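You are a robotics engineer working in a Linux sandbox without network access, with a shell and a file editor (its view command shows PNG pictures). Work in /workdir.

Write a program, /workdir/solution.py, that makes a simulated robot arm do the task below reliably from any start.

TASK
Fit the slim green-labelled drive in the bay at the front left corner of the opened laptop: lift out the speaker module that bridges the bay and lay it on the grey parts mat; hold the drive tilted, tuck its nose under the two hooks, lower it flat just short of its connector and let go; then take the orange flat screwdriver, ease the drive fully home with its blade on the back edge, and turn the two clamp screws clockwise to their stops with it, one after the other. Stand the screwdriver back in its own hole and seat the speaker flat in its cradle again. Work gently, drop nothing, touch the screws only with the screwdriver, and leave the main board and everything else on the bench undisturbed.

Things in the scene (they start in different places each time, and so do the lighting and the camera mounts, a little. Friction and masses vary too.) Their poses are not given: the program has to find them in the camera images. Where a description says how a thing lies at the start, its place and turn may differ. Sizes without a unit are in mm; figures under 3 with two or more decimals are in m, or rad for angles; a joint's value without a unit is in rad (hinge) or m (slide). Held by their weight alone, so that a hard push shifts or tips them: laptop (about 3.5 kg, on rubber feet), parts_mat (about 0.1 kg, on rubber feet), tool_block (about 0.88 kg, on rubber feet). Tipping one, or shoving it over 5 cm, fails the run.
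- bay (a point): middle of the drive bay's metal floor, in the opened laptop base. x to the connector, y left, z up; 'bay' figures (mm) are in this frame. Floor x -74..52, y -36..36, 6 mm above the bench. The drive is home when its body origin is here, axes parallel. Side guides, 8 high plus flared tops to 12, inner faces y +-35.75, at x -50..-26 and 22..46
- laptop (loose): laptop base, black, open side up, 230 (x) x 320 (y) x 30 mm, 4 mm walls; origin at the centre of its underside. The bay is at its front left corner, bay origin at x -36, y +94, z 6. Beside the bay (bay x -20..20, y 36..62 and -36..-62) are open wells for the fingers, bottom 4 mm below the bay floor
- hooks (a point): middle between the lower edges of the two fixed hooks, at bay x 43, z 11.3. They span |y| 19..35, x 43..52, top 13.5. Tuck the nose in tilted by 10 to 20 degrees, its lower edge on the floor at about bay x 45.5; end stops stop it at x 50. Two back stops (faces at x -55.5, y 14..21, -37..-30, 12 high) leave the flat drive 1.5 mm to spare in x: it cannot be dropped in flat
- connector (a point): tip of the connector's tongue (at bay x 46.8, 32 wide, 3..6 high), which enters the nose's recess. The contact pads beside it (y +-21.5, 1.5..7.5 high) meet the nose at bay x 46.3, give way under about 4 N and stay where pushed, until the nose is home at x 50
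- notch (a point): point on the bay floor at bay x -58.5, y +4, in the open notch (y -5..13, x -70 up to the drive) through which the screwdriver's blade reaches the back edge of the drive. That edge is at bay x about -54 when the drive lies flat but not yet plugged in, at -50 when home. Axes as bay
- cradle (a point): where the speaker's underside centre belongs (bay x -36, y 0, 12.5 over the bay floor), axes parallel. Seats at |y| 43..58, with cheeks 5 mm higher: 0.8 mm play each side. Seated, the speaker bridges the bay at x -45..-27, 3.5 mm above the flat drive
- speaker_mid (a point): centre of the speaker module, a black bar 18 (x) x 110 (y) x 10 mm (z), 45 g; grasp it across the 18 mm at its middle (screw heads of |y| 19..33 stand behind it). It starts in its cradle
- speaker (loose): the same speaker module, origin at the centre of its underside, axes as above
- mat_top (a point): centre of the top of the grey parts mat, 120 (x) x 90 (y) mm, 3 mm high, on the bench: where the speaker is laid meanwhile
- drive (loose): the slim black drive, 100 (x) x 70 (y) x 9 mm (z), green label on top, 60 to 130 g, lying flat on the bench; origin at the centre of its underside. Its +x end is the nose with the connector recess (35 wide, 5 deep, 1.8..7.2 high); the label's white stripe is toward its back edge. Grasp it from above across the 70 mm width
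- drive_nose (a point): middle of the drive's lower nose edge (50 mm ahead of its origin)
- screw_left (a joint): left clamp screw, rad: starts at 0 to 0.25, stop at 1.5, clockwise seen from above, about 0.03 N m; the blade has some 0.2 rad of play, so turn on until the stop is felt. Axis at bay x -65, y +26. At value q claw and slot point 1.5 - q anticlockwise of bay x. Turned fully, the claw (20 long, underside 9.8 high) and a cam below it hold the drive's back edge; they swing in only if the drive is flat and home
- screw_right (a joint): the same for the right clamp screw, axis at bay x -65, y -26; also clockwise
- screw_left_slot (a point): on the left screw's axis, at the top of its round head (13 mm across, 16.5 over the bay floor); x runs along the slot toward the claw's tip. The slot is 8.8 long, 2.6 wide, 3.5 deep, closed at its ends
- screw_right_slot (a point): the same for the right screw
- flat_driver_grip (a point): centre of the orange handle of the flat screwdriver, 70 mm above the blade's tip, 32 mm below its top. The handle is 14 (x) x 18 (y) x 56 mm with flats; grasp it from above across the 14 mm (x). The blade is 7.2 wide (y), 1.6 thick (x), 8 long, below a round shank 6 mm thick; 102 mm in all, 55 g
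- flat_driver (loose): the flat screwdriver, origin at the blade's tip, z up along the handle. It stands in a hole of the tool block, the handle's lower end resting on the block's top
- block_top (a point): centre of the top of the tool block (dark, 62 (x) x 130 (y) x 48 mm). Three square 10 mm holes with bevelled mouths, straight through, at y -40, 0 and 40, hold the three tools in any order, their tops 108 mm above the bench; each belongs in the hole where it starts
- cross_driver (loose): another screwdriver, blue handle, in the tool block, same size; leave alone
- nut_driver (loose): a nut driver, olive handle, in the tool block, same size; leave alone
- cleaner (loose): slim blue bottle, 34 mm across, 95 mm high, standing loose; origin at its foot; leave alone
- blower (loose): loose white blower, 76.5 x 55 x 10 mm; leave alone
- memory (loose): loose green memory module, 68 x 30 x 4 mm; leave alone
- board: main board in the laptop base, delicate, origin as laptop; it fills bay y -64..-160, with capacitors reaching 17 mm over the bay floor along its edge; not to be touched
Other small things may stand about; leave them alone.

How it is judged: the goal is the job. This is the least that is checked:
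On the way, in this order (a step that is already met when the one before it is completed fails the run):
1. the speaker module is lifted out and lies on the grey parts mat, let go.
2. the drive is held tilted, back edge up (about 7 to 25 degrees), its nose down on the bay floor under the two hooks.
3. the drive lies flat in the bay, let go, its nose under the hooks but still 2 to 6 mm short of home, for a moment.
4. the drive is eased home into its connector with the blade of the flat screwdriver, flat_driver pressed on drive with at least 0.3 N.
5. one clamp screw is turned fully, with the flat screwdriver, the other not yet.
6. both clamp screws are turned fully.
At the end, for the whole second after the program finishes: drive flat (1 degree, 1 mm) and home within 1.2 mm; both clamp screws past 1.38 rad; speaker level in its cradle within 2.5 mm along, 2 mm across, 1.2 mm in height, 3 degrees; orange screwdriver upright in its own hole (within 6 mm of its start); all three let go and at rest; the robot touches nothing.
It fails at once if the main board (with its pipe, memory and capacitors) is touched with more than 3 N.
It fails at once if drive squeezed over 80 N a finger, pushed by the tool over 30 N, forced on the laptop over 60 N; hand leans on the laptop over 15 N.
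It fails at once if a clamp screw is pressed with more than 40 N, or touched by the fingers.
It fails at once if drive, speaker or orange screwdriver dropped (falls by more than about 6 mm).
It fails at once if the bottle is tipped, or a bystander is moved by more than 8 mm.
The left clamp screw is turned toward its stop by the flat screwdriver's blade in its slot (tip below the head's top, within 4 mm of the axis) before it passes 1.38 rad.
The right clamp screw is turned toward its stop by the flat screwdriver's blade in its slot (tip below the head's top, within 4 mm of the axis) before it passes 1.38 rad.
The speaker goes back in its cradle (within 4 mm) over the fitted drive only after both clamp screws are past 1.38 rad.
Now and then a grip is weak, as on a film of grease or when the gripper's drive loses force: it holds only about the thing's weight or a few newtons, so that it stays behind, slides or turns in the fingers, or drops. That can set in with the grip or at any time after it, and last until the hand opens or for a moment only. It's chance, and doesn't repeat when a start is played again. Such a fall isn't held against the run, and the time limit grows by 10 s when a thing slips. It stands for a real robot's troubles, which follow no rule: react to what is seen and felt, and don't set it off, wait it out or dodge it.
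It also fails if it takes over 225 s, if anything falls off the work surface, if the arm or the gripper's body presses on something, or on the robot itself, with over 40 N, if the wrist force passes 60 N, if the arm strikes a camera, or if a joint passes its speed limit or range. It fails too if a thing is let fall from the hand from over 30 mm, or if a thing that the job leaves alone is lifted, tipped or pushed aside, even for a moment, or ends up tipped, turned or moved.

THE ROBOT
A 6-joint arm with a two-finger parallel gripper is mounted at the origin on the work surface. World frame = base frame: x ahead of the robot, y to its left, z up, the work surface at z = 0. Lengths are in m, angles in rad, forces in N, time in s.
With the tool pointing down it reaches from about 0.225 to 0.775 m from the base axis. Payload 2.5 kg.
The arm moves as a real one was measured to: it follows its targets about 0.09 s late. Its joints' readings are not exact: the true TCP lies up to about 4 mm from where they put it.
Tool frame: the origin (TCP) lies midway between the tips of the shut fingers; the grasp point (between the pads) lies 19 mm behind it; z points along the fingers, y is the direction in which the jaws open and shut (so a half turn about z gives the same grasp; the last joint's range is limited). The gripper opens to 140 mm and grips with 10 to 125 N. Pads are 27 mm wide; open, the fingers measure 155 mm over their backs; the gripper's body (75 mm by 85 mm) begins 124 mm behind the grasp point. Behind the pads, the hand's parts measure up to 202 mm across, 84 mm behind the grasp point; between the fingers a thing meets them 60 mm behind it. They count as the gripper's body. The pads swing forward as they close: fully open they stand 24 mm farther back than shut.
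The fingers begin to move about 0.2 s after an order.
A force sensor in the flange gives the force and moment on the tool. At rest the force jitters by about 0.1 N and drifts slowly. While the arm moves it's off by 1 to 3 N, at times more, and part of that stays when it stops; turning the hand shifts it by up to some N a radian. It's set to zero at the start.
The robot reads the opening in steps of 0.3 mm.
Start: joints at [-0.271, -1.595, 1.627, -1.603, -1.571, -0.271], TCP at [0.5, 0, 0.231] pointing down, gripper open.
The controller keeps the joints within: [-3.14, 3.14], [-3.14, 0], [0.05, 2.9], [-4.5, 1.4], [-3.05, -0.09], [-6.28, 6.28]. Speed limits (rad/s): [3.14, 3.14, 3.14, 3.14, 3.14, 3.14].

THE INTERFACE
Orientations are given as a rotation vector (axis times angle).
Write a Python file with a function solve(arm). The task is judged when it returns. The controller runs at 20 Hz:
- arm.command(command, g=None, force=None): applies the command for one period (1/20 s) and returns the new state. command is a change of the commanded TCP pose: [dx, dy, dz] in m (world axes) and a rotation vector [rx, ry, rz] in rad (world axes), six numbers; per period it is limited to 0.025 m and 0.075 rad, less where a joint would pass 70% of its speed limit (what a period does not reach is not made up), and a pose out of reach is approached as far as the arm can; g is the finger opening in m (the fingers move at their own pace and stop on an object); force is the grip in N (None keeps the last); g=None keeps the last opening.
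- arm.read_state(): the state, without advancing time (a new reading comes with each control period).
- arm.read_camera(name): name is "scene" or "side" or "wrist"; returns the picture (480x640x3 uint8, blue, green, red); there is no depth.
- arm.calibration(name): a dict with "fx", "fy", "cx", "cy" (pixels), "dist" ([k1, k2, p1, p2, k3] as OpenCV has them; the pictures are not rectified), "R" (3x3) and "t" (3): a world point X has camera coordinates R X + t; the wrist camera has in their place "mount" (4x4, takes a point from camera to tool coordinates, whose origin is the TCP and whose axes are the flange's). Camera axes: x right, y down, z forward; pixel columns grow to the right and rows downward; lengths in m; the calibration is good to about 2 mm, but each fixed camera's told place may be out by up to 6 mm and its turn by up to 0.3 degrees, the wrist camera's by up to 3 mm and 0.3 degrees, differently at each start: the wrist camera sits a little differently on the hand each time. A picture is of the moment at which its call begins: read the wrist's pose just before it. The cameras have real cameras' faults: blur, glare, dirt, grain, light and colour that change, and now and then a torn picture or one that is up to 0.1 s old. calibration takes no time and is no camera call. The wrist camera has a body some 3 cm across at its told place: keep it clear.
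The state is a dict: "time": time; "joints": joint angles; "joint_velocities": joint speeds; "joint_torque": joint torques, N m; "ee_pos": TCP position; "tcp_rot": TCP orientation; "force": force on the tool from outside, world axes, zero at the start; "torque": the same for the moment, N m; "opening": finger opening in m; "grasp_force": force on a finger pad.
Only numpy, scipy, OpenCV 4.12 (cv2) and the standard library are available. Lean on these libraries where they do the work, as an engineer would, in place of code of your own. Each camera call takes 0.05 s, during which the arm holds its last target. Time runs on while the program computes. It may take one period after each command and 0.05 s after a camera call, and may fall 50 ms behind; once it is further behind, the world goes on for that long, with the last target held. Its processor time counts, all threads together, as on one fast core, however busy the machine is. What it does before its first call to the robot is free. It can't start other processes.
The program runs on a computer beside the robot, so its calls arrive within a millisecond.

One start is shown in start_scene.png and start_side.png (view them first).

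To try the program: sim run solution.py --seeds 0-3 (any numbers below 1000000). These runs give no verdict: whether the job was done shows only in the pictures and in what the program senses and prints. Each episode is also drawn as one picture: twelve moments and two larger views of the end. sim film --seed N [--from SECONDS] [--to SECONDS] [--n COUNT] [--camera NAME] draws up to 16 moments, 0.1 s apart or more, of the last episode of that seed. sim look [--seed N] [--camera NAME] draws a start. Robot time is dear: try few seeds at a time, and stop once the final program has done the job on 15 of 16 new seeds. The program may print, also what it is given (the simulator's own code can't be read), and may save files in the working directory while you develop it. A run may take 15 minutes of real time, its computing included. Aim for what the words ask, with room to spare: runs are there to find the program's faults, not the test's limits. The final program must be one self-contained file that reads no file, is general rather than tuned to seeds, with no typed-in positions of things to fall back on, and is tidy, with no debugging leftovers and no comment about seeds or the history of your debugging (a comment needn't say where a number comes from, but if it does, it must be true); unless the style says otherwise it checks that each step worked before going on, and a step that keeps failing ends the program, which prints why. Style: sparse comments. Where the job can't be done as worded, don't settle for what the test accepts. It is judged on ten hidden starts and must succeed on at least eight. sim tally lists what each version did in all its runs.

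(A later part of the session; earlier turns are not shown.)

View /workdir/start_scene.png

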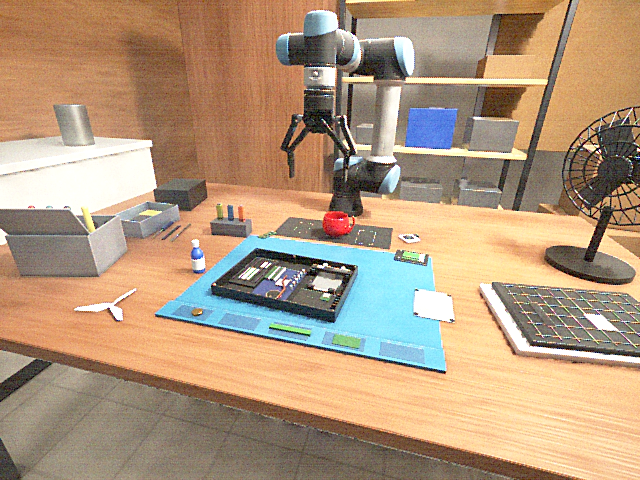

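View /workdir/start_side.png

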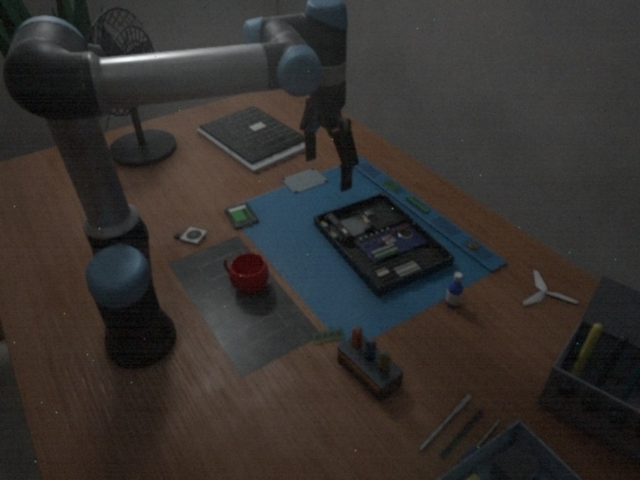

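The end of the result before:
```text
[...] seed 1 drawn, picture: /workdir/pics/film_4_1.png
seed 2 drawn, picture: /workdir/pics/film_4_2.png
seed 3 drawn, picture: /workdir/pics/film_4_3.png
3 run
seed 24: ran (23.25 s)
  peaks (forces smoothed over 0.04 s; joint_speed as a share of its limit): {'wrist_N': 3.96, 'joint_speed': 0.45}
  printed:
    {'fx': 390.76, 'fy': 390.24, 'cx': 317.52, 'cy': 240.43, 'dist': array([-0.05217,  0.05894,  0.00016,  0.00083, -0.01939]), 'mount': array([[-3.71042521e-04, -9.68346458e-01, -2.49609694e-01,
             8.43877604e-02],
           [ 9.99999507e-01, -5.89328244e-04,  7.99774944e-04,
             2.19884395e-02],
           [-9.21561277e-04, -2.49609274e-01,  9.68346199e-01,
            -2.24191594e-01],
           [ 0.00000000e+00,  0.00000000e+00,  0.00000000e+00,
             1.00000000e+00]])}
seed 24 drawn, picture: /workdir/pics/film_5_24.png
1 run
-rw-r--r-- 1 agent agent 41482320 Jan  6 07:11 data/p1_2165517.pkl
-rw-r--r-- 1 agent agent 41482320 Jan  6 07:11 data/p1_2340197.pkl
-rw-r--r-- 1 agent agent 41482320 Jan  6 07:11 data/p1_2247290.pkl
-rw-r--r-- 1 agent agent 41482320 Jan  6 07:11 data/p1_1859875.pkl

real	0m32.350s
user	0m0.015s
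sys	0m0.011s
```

```bash
cd /workdir; i=0; for f in $(ls -tr data/p1_*); do mv $f data/s$i.pkl; i=$((i+1)); done; cat > dev/u.py <<'E'
import pickle,cv2,numpy as np
from scipy.spatial.transform import Rotation as Ro
np.set_printoptions(precision=3,suppress=True,linewidth=160)
def load(i): return pickle.load(open(f'/workdir/data/s{i}.pkl','rb'))
def mont(ims,n,name='m.png'):
    h=max(i.shape[0] for i in ims); w=max(i.shape[1] for i in ims)
    ims=[cv2.copyMakeBorder(i if i.ndim==3 else cv2.cvtColor(i,8),0,h-i.shape[0],0,w-i.shape[1],0) for i in ims]
    while len(ims)%n: ims.append(ims[0]*0)
    cv2.imwrite('/workdir/'+name,np.vstack([np.hstack(ims[k:k+n]) for k in range(0,len(ims),n)]))
E
cd dev; python3 -c "
from u import *
c,s=load(0)
mont([x[1][0] for x in s],3)
c,s=load(3)
mont([x[1][0] for x in s],3,'m2.png')
"
```

View /workdir/m.png

View /workdir/m2.png

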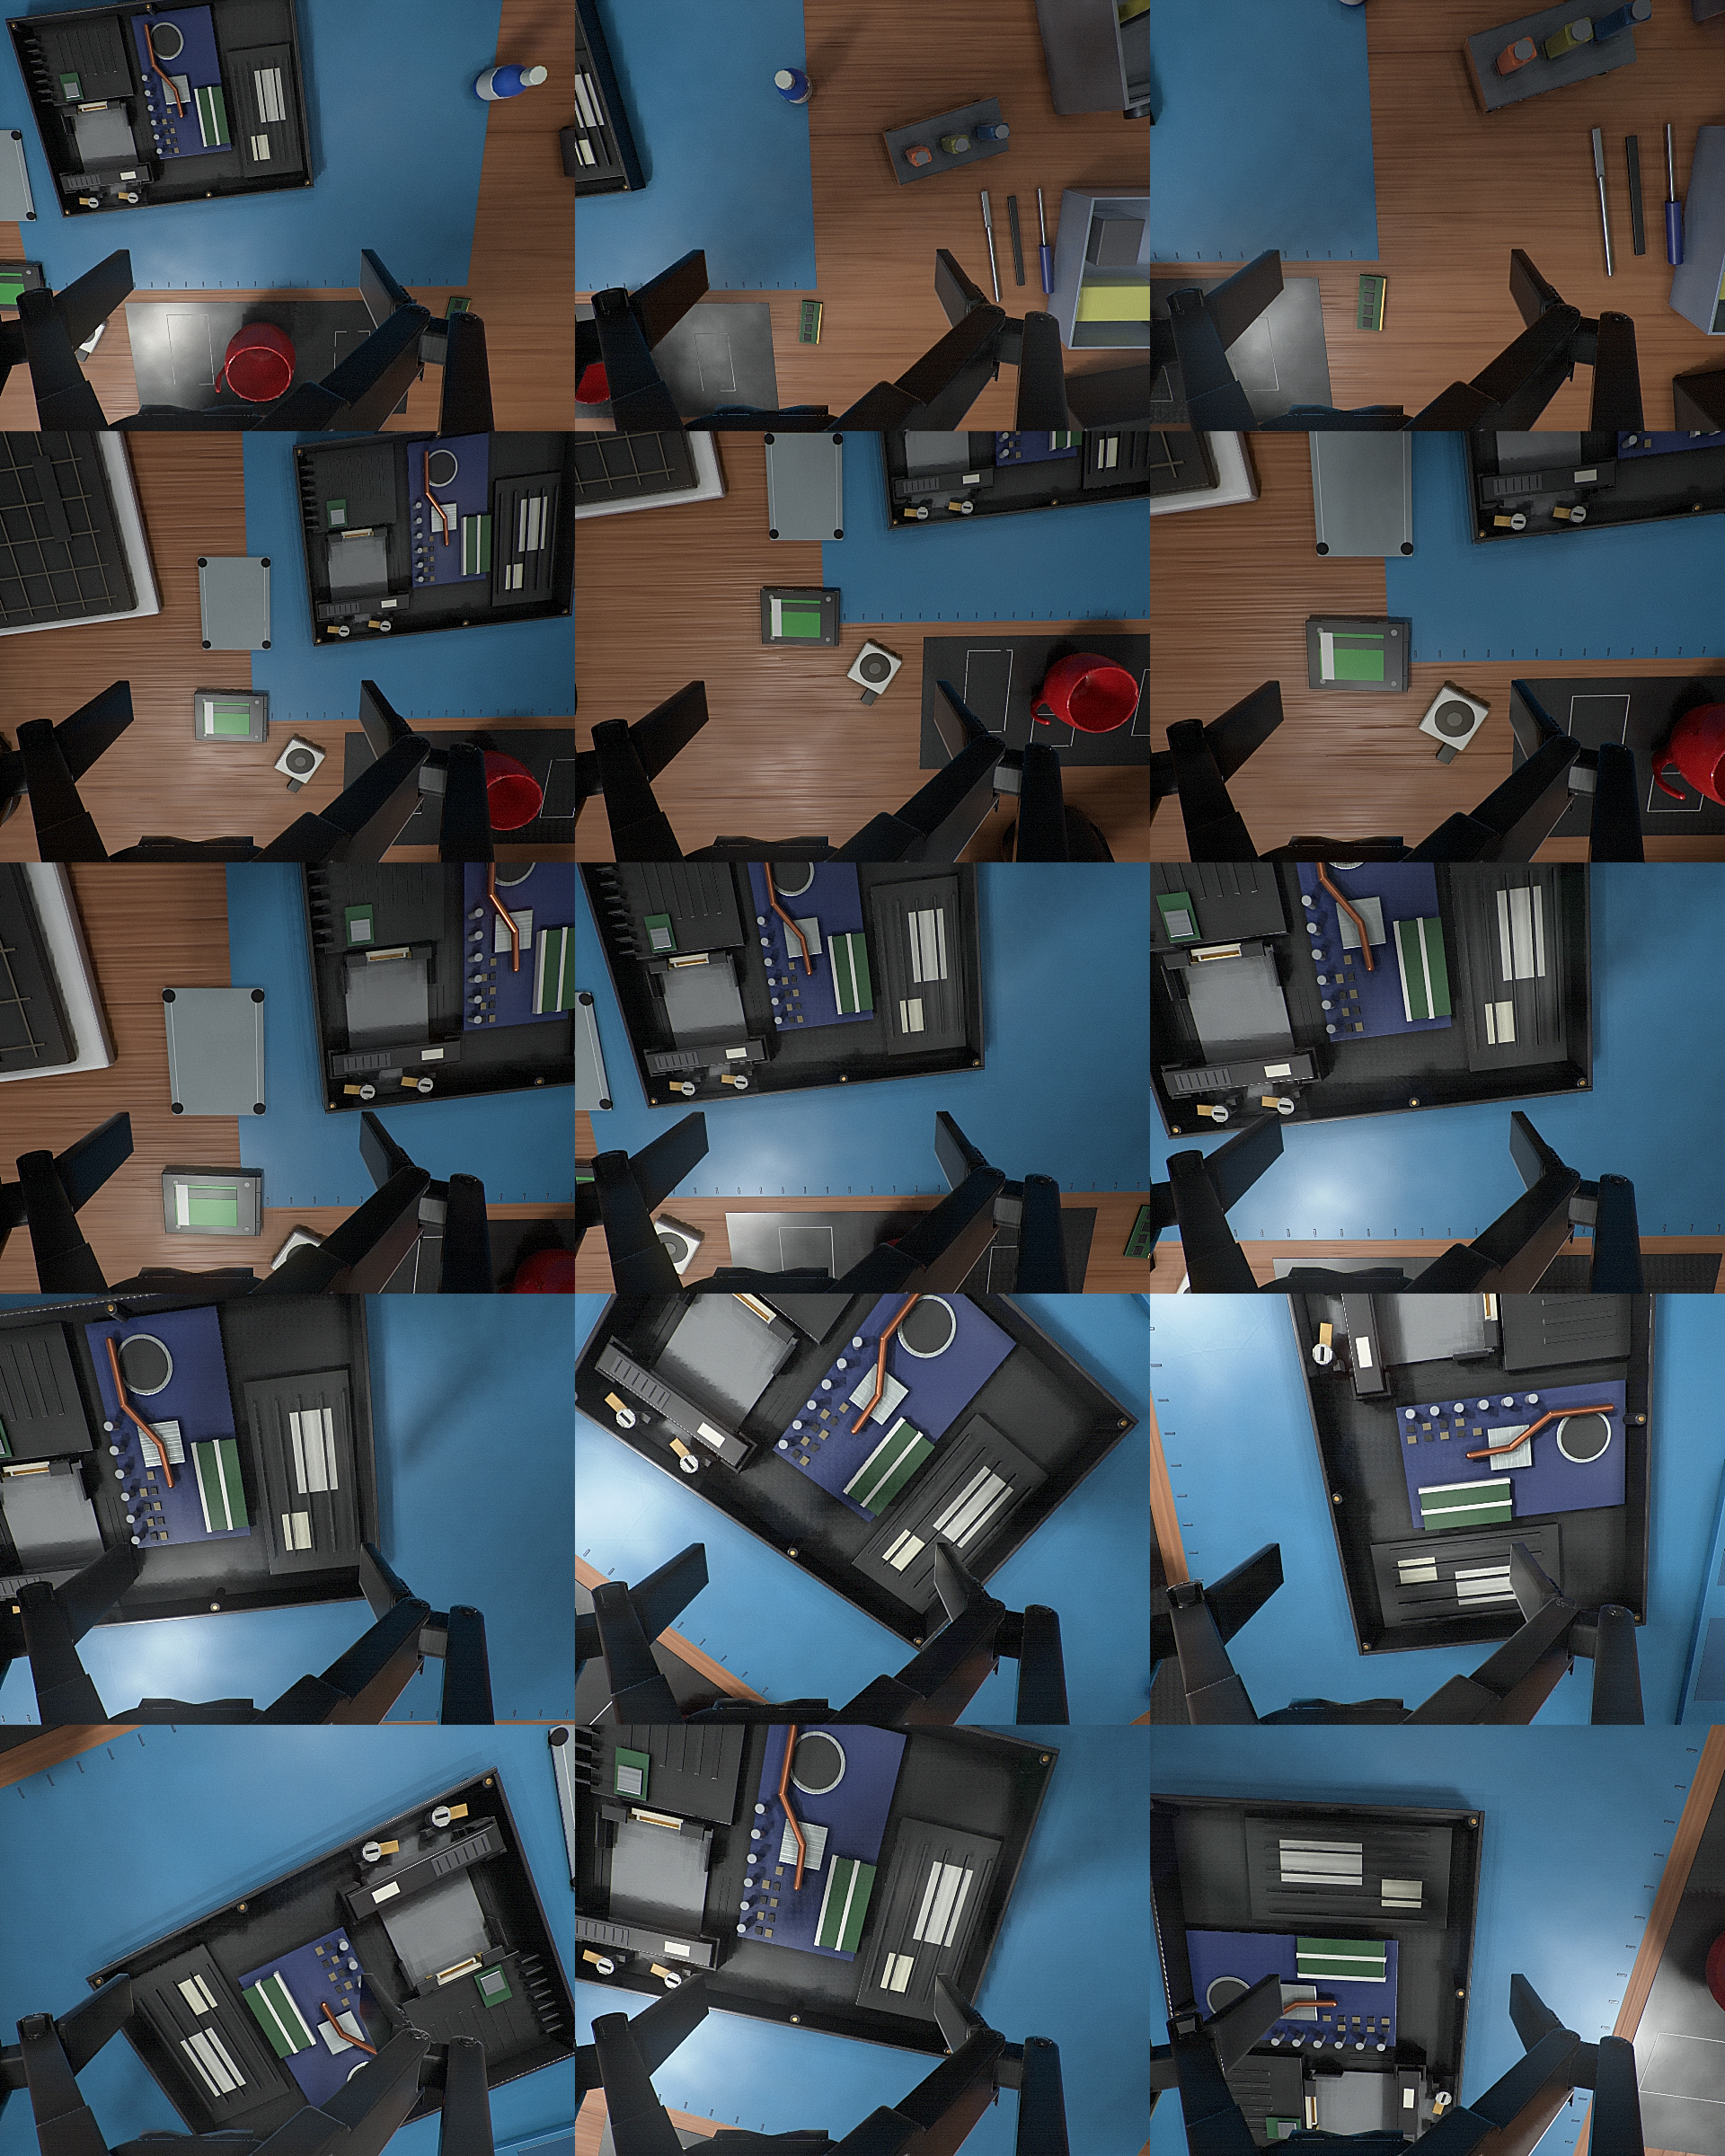

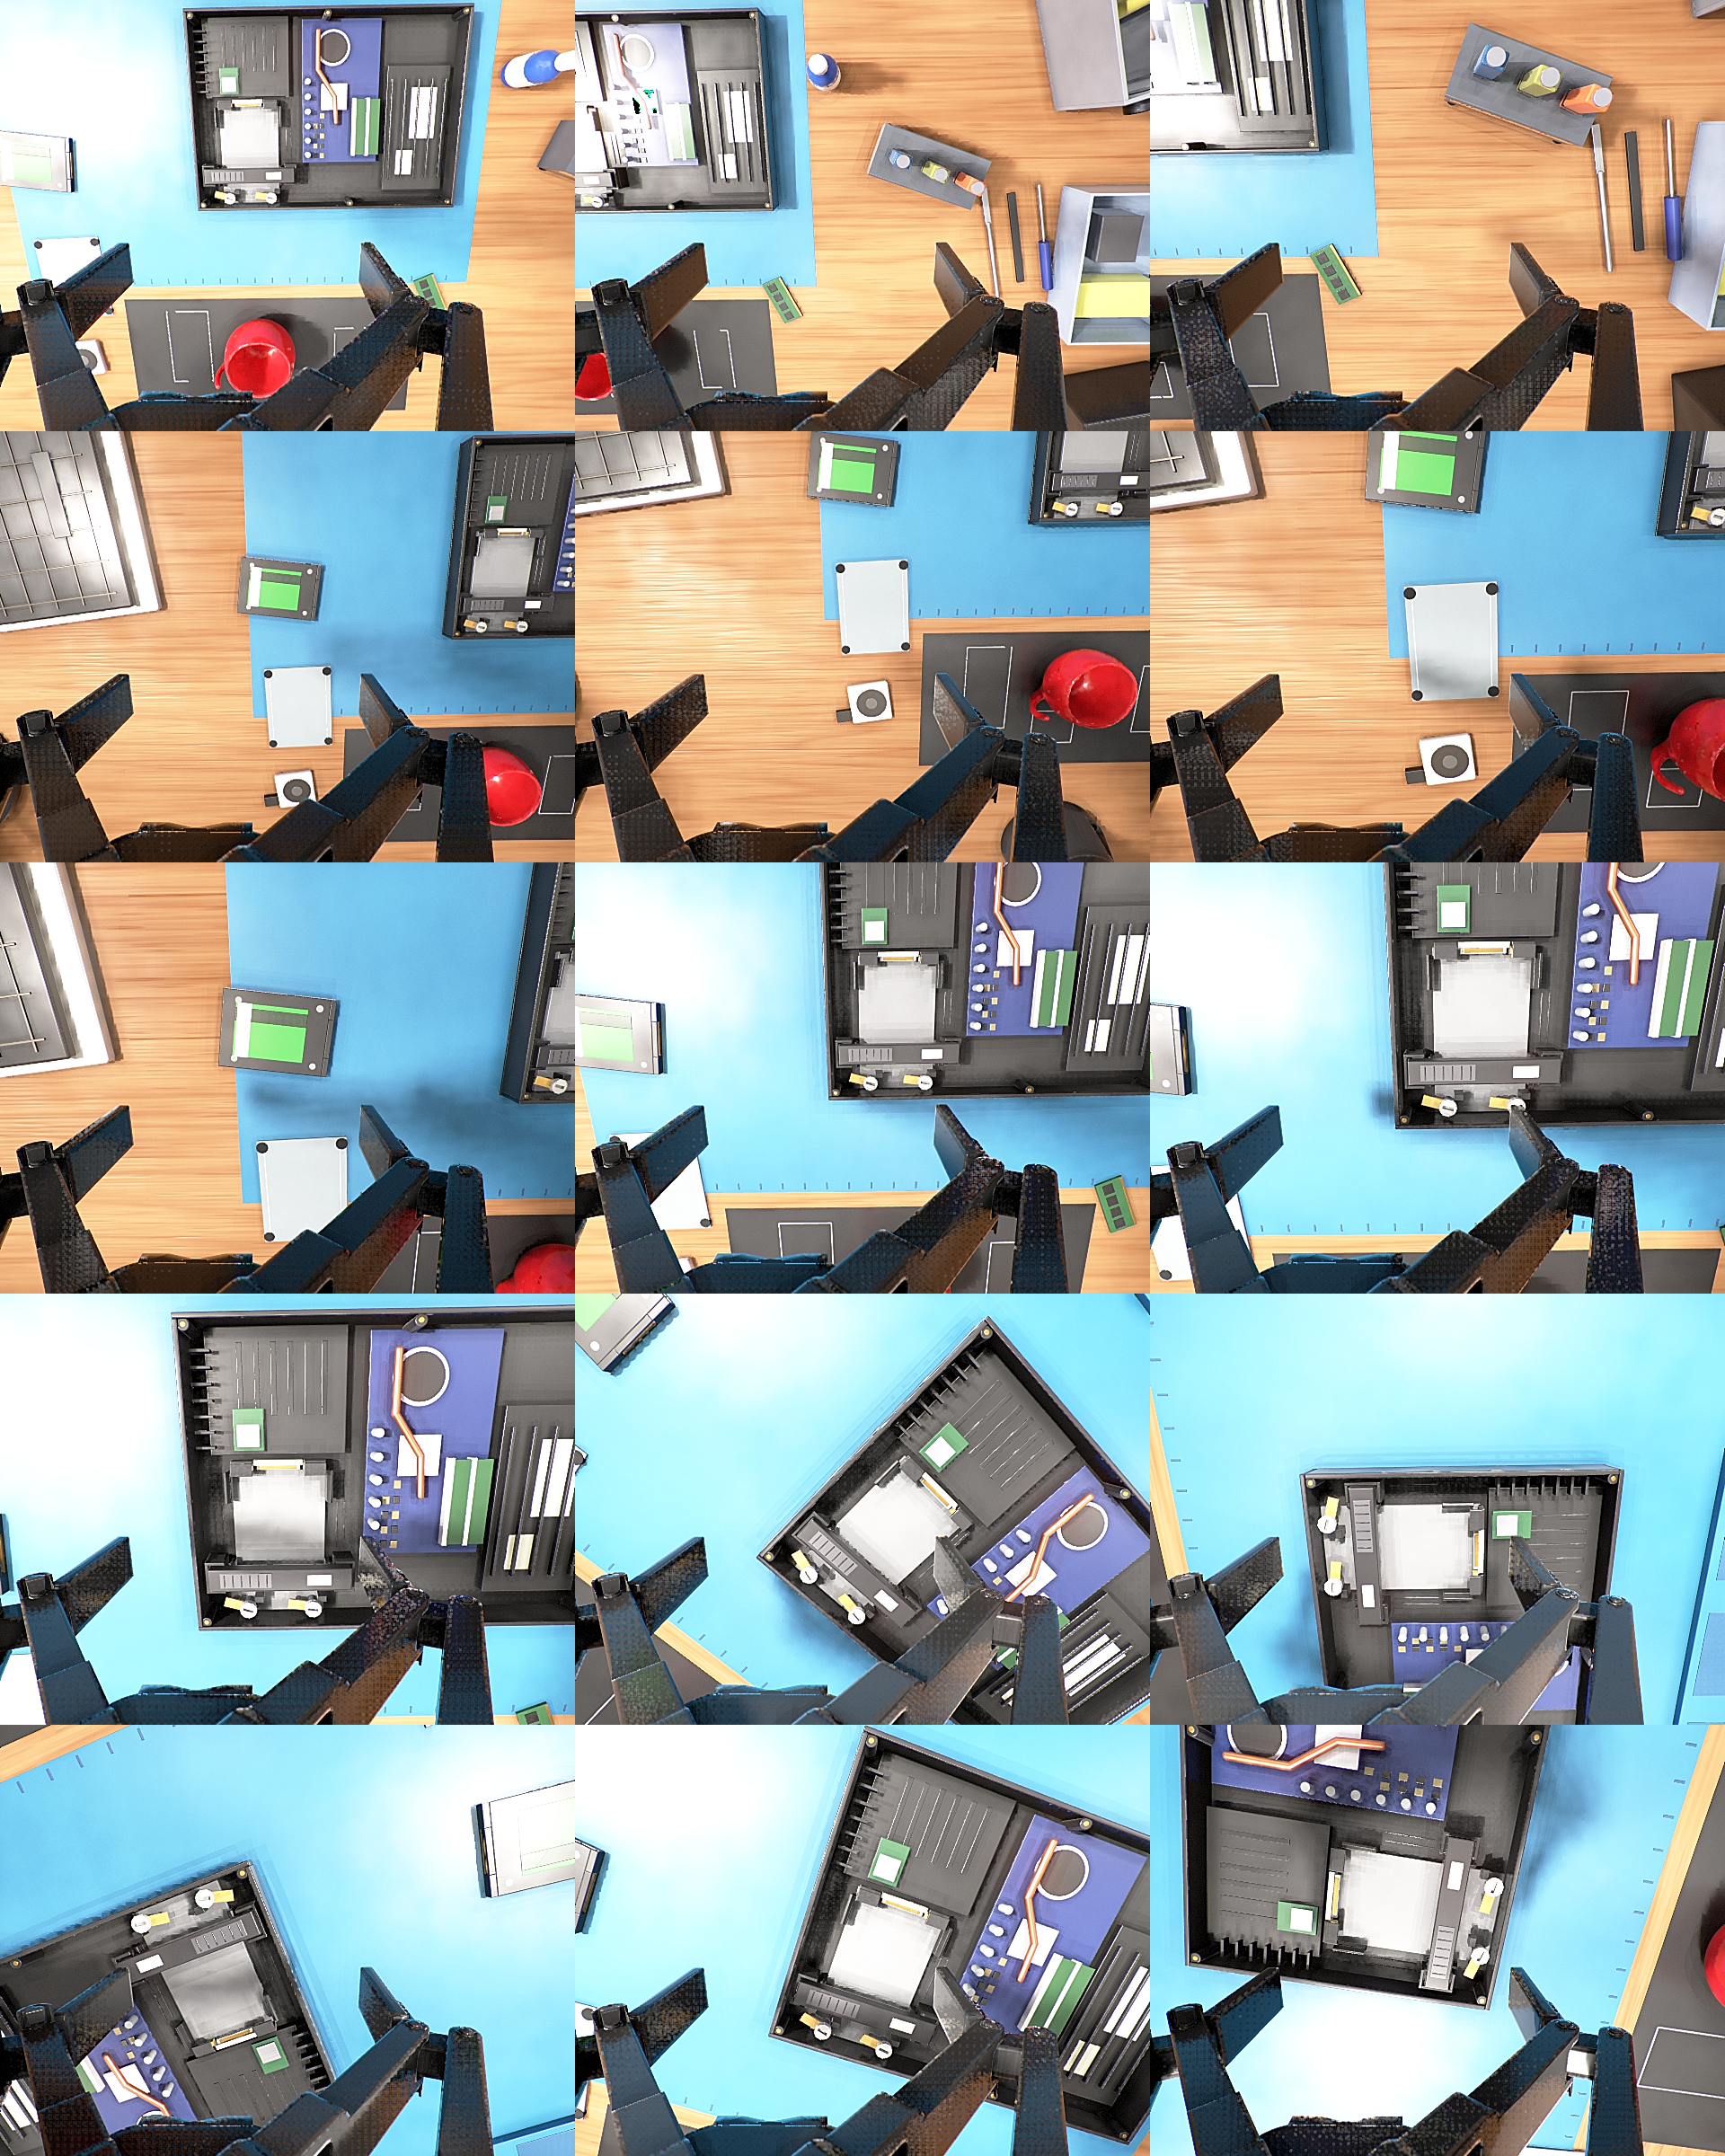

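```bash
cd /workdir/dev; cat >> u.py <<'E'
def T(R=np.eye(3),p=(0,0,0)):
    M=np.eye(4); M[:3,:3]=R; M[:3,3]=p; return M
def Rz(a): return Ro.from_rotvec([0,0,a]).as_matrix()
def hand(s): return T(Ro.from_rotvec(s['tcp_rot']).as_matrix(),np.array(s['ee_pos'])*1000)
def mount(c):
    M=c['mount'].copy(); M[:3,3]*=1000; return M
def KK(c): return np.array([[c['fx'],0,c['cx']],[0,c['fy'],c['cy']],[0,0,1]])
def und(c,ims): return cv2.undistort(np.mean(ims,0).astype('uint8'),KK(c),c['dist'])
def back(c,C,uv,z):
    d=C[:3,:3]@np.linalg.solve(KK(c),np.r_[uv,1]); return C[:3,3]+d*(z-C[2,3])/d[2]
def rect(c,im,C,F,z,x0,x1,y0,y1,s,grid=0):
    A=np.array([[0,-1/s,x1],[-1/s,0,y1],[0,0,z],[0,0,1]])
    H=KK(c)@(np.linalg.inv(C)@F@A)[:3]
    o=cv2.warpPerspective(im,H,(int((y1-y0)*s),int((x1-x0)*s)),flags=cv2.WARP_INVERSE_MAP|cv2.INTER_CUBIC)
    if grid:
        for x in range(int(np.ceil(x0/grid))*grid,x1,grid):
            v=int((x1-x)*s)
            if v<o.shape[0]: o[v,::5]=(0,255,255); cv2.putText(o,str(x),(0,v),0,.4,(0,0,255))
        for y in range(int(np.ceil(y0/grid))*grid,y1,grid):
            v=int((y1-y)*s)
            if v<o.shape[1]: o[::5,v]=(0,255,255); cv2.putText(o,str(y),(v,12),0,.4,(0,0,255))
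    return o
E
python3 -c "
from u import *
c,s=load(3)
st,ims=s[9]; im=und(c,ims); C=hand(st)@mount(c)
def b(u,v,z): 
  p=cv2.undistortPoints(np.array([[[u*1920/1725,v*1920/1725-1440]]]),KK(c),c['dist'],P=KK(c))[0,0]
  return back(c,C,p,z)
L=b(248,1610,22.5);R=b(312,1610,22.5);print(L,R,np.linalg.norm(L-R))
p1=b(184,1322,28);p2=b(206,1622,28);print(p1,p2)
a=np.arctan2(*(p1-p2)[1::-1]);F=T(Rz(a),(L+R)/2+Rz(a)@[65,0,-16.5]);print(F,a)
cv2.imwrite('../m.png',rect(c,im,C,F,14,-90,160,-200,75,6,10))
c,s=load(0)
st,ims=s[5]; im=und(c,ims); C=hand(st)@mount(c)
o=[rect(c,im,C,T(),9,370,490,280,400,6,10)]
st,ims=s[6]; im=und(c,ims); C=hand(st)@mount(c)
o+=[rect(c,im,C,T(),3,480,630,280,400,6,10)]
st,ims=s[2]; im=und(c,ims); C=hand(st)@mount(c)
o+=[rect(c,cv2.convertScaleAbs(im,alpha=2),C,T(),48,510,630,-530,-380,6,10)]
c,s=load(3)
st,ims=s[2]; im=und(c,ims); C=hand(st)@mount(c)
o+=[rect(c,im,C,T(),108,480,600,-490,-340,6,10)]
mont(o,2,'m2.png')
"
```

View /workdir/m.png

View /workdir/m2.png

```text
[496.305  47.769  22.5  ] [496.305  -3.613  22.5  ] 51.38185088838942
[705.915  82.973  28.   ] [488.692  80.895  28.   ]
[[  1.     -0.01    0.    561.302]
 [  0.01    1.      0.     22.7  ]
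 [  0.      0.      1.      6.   ]
 [  0.      0.      0.      1.   ]] 0.009566783775083663
```

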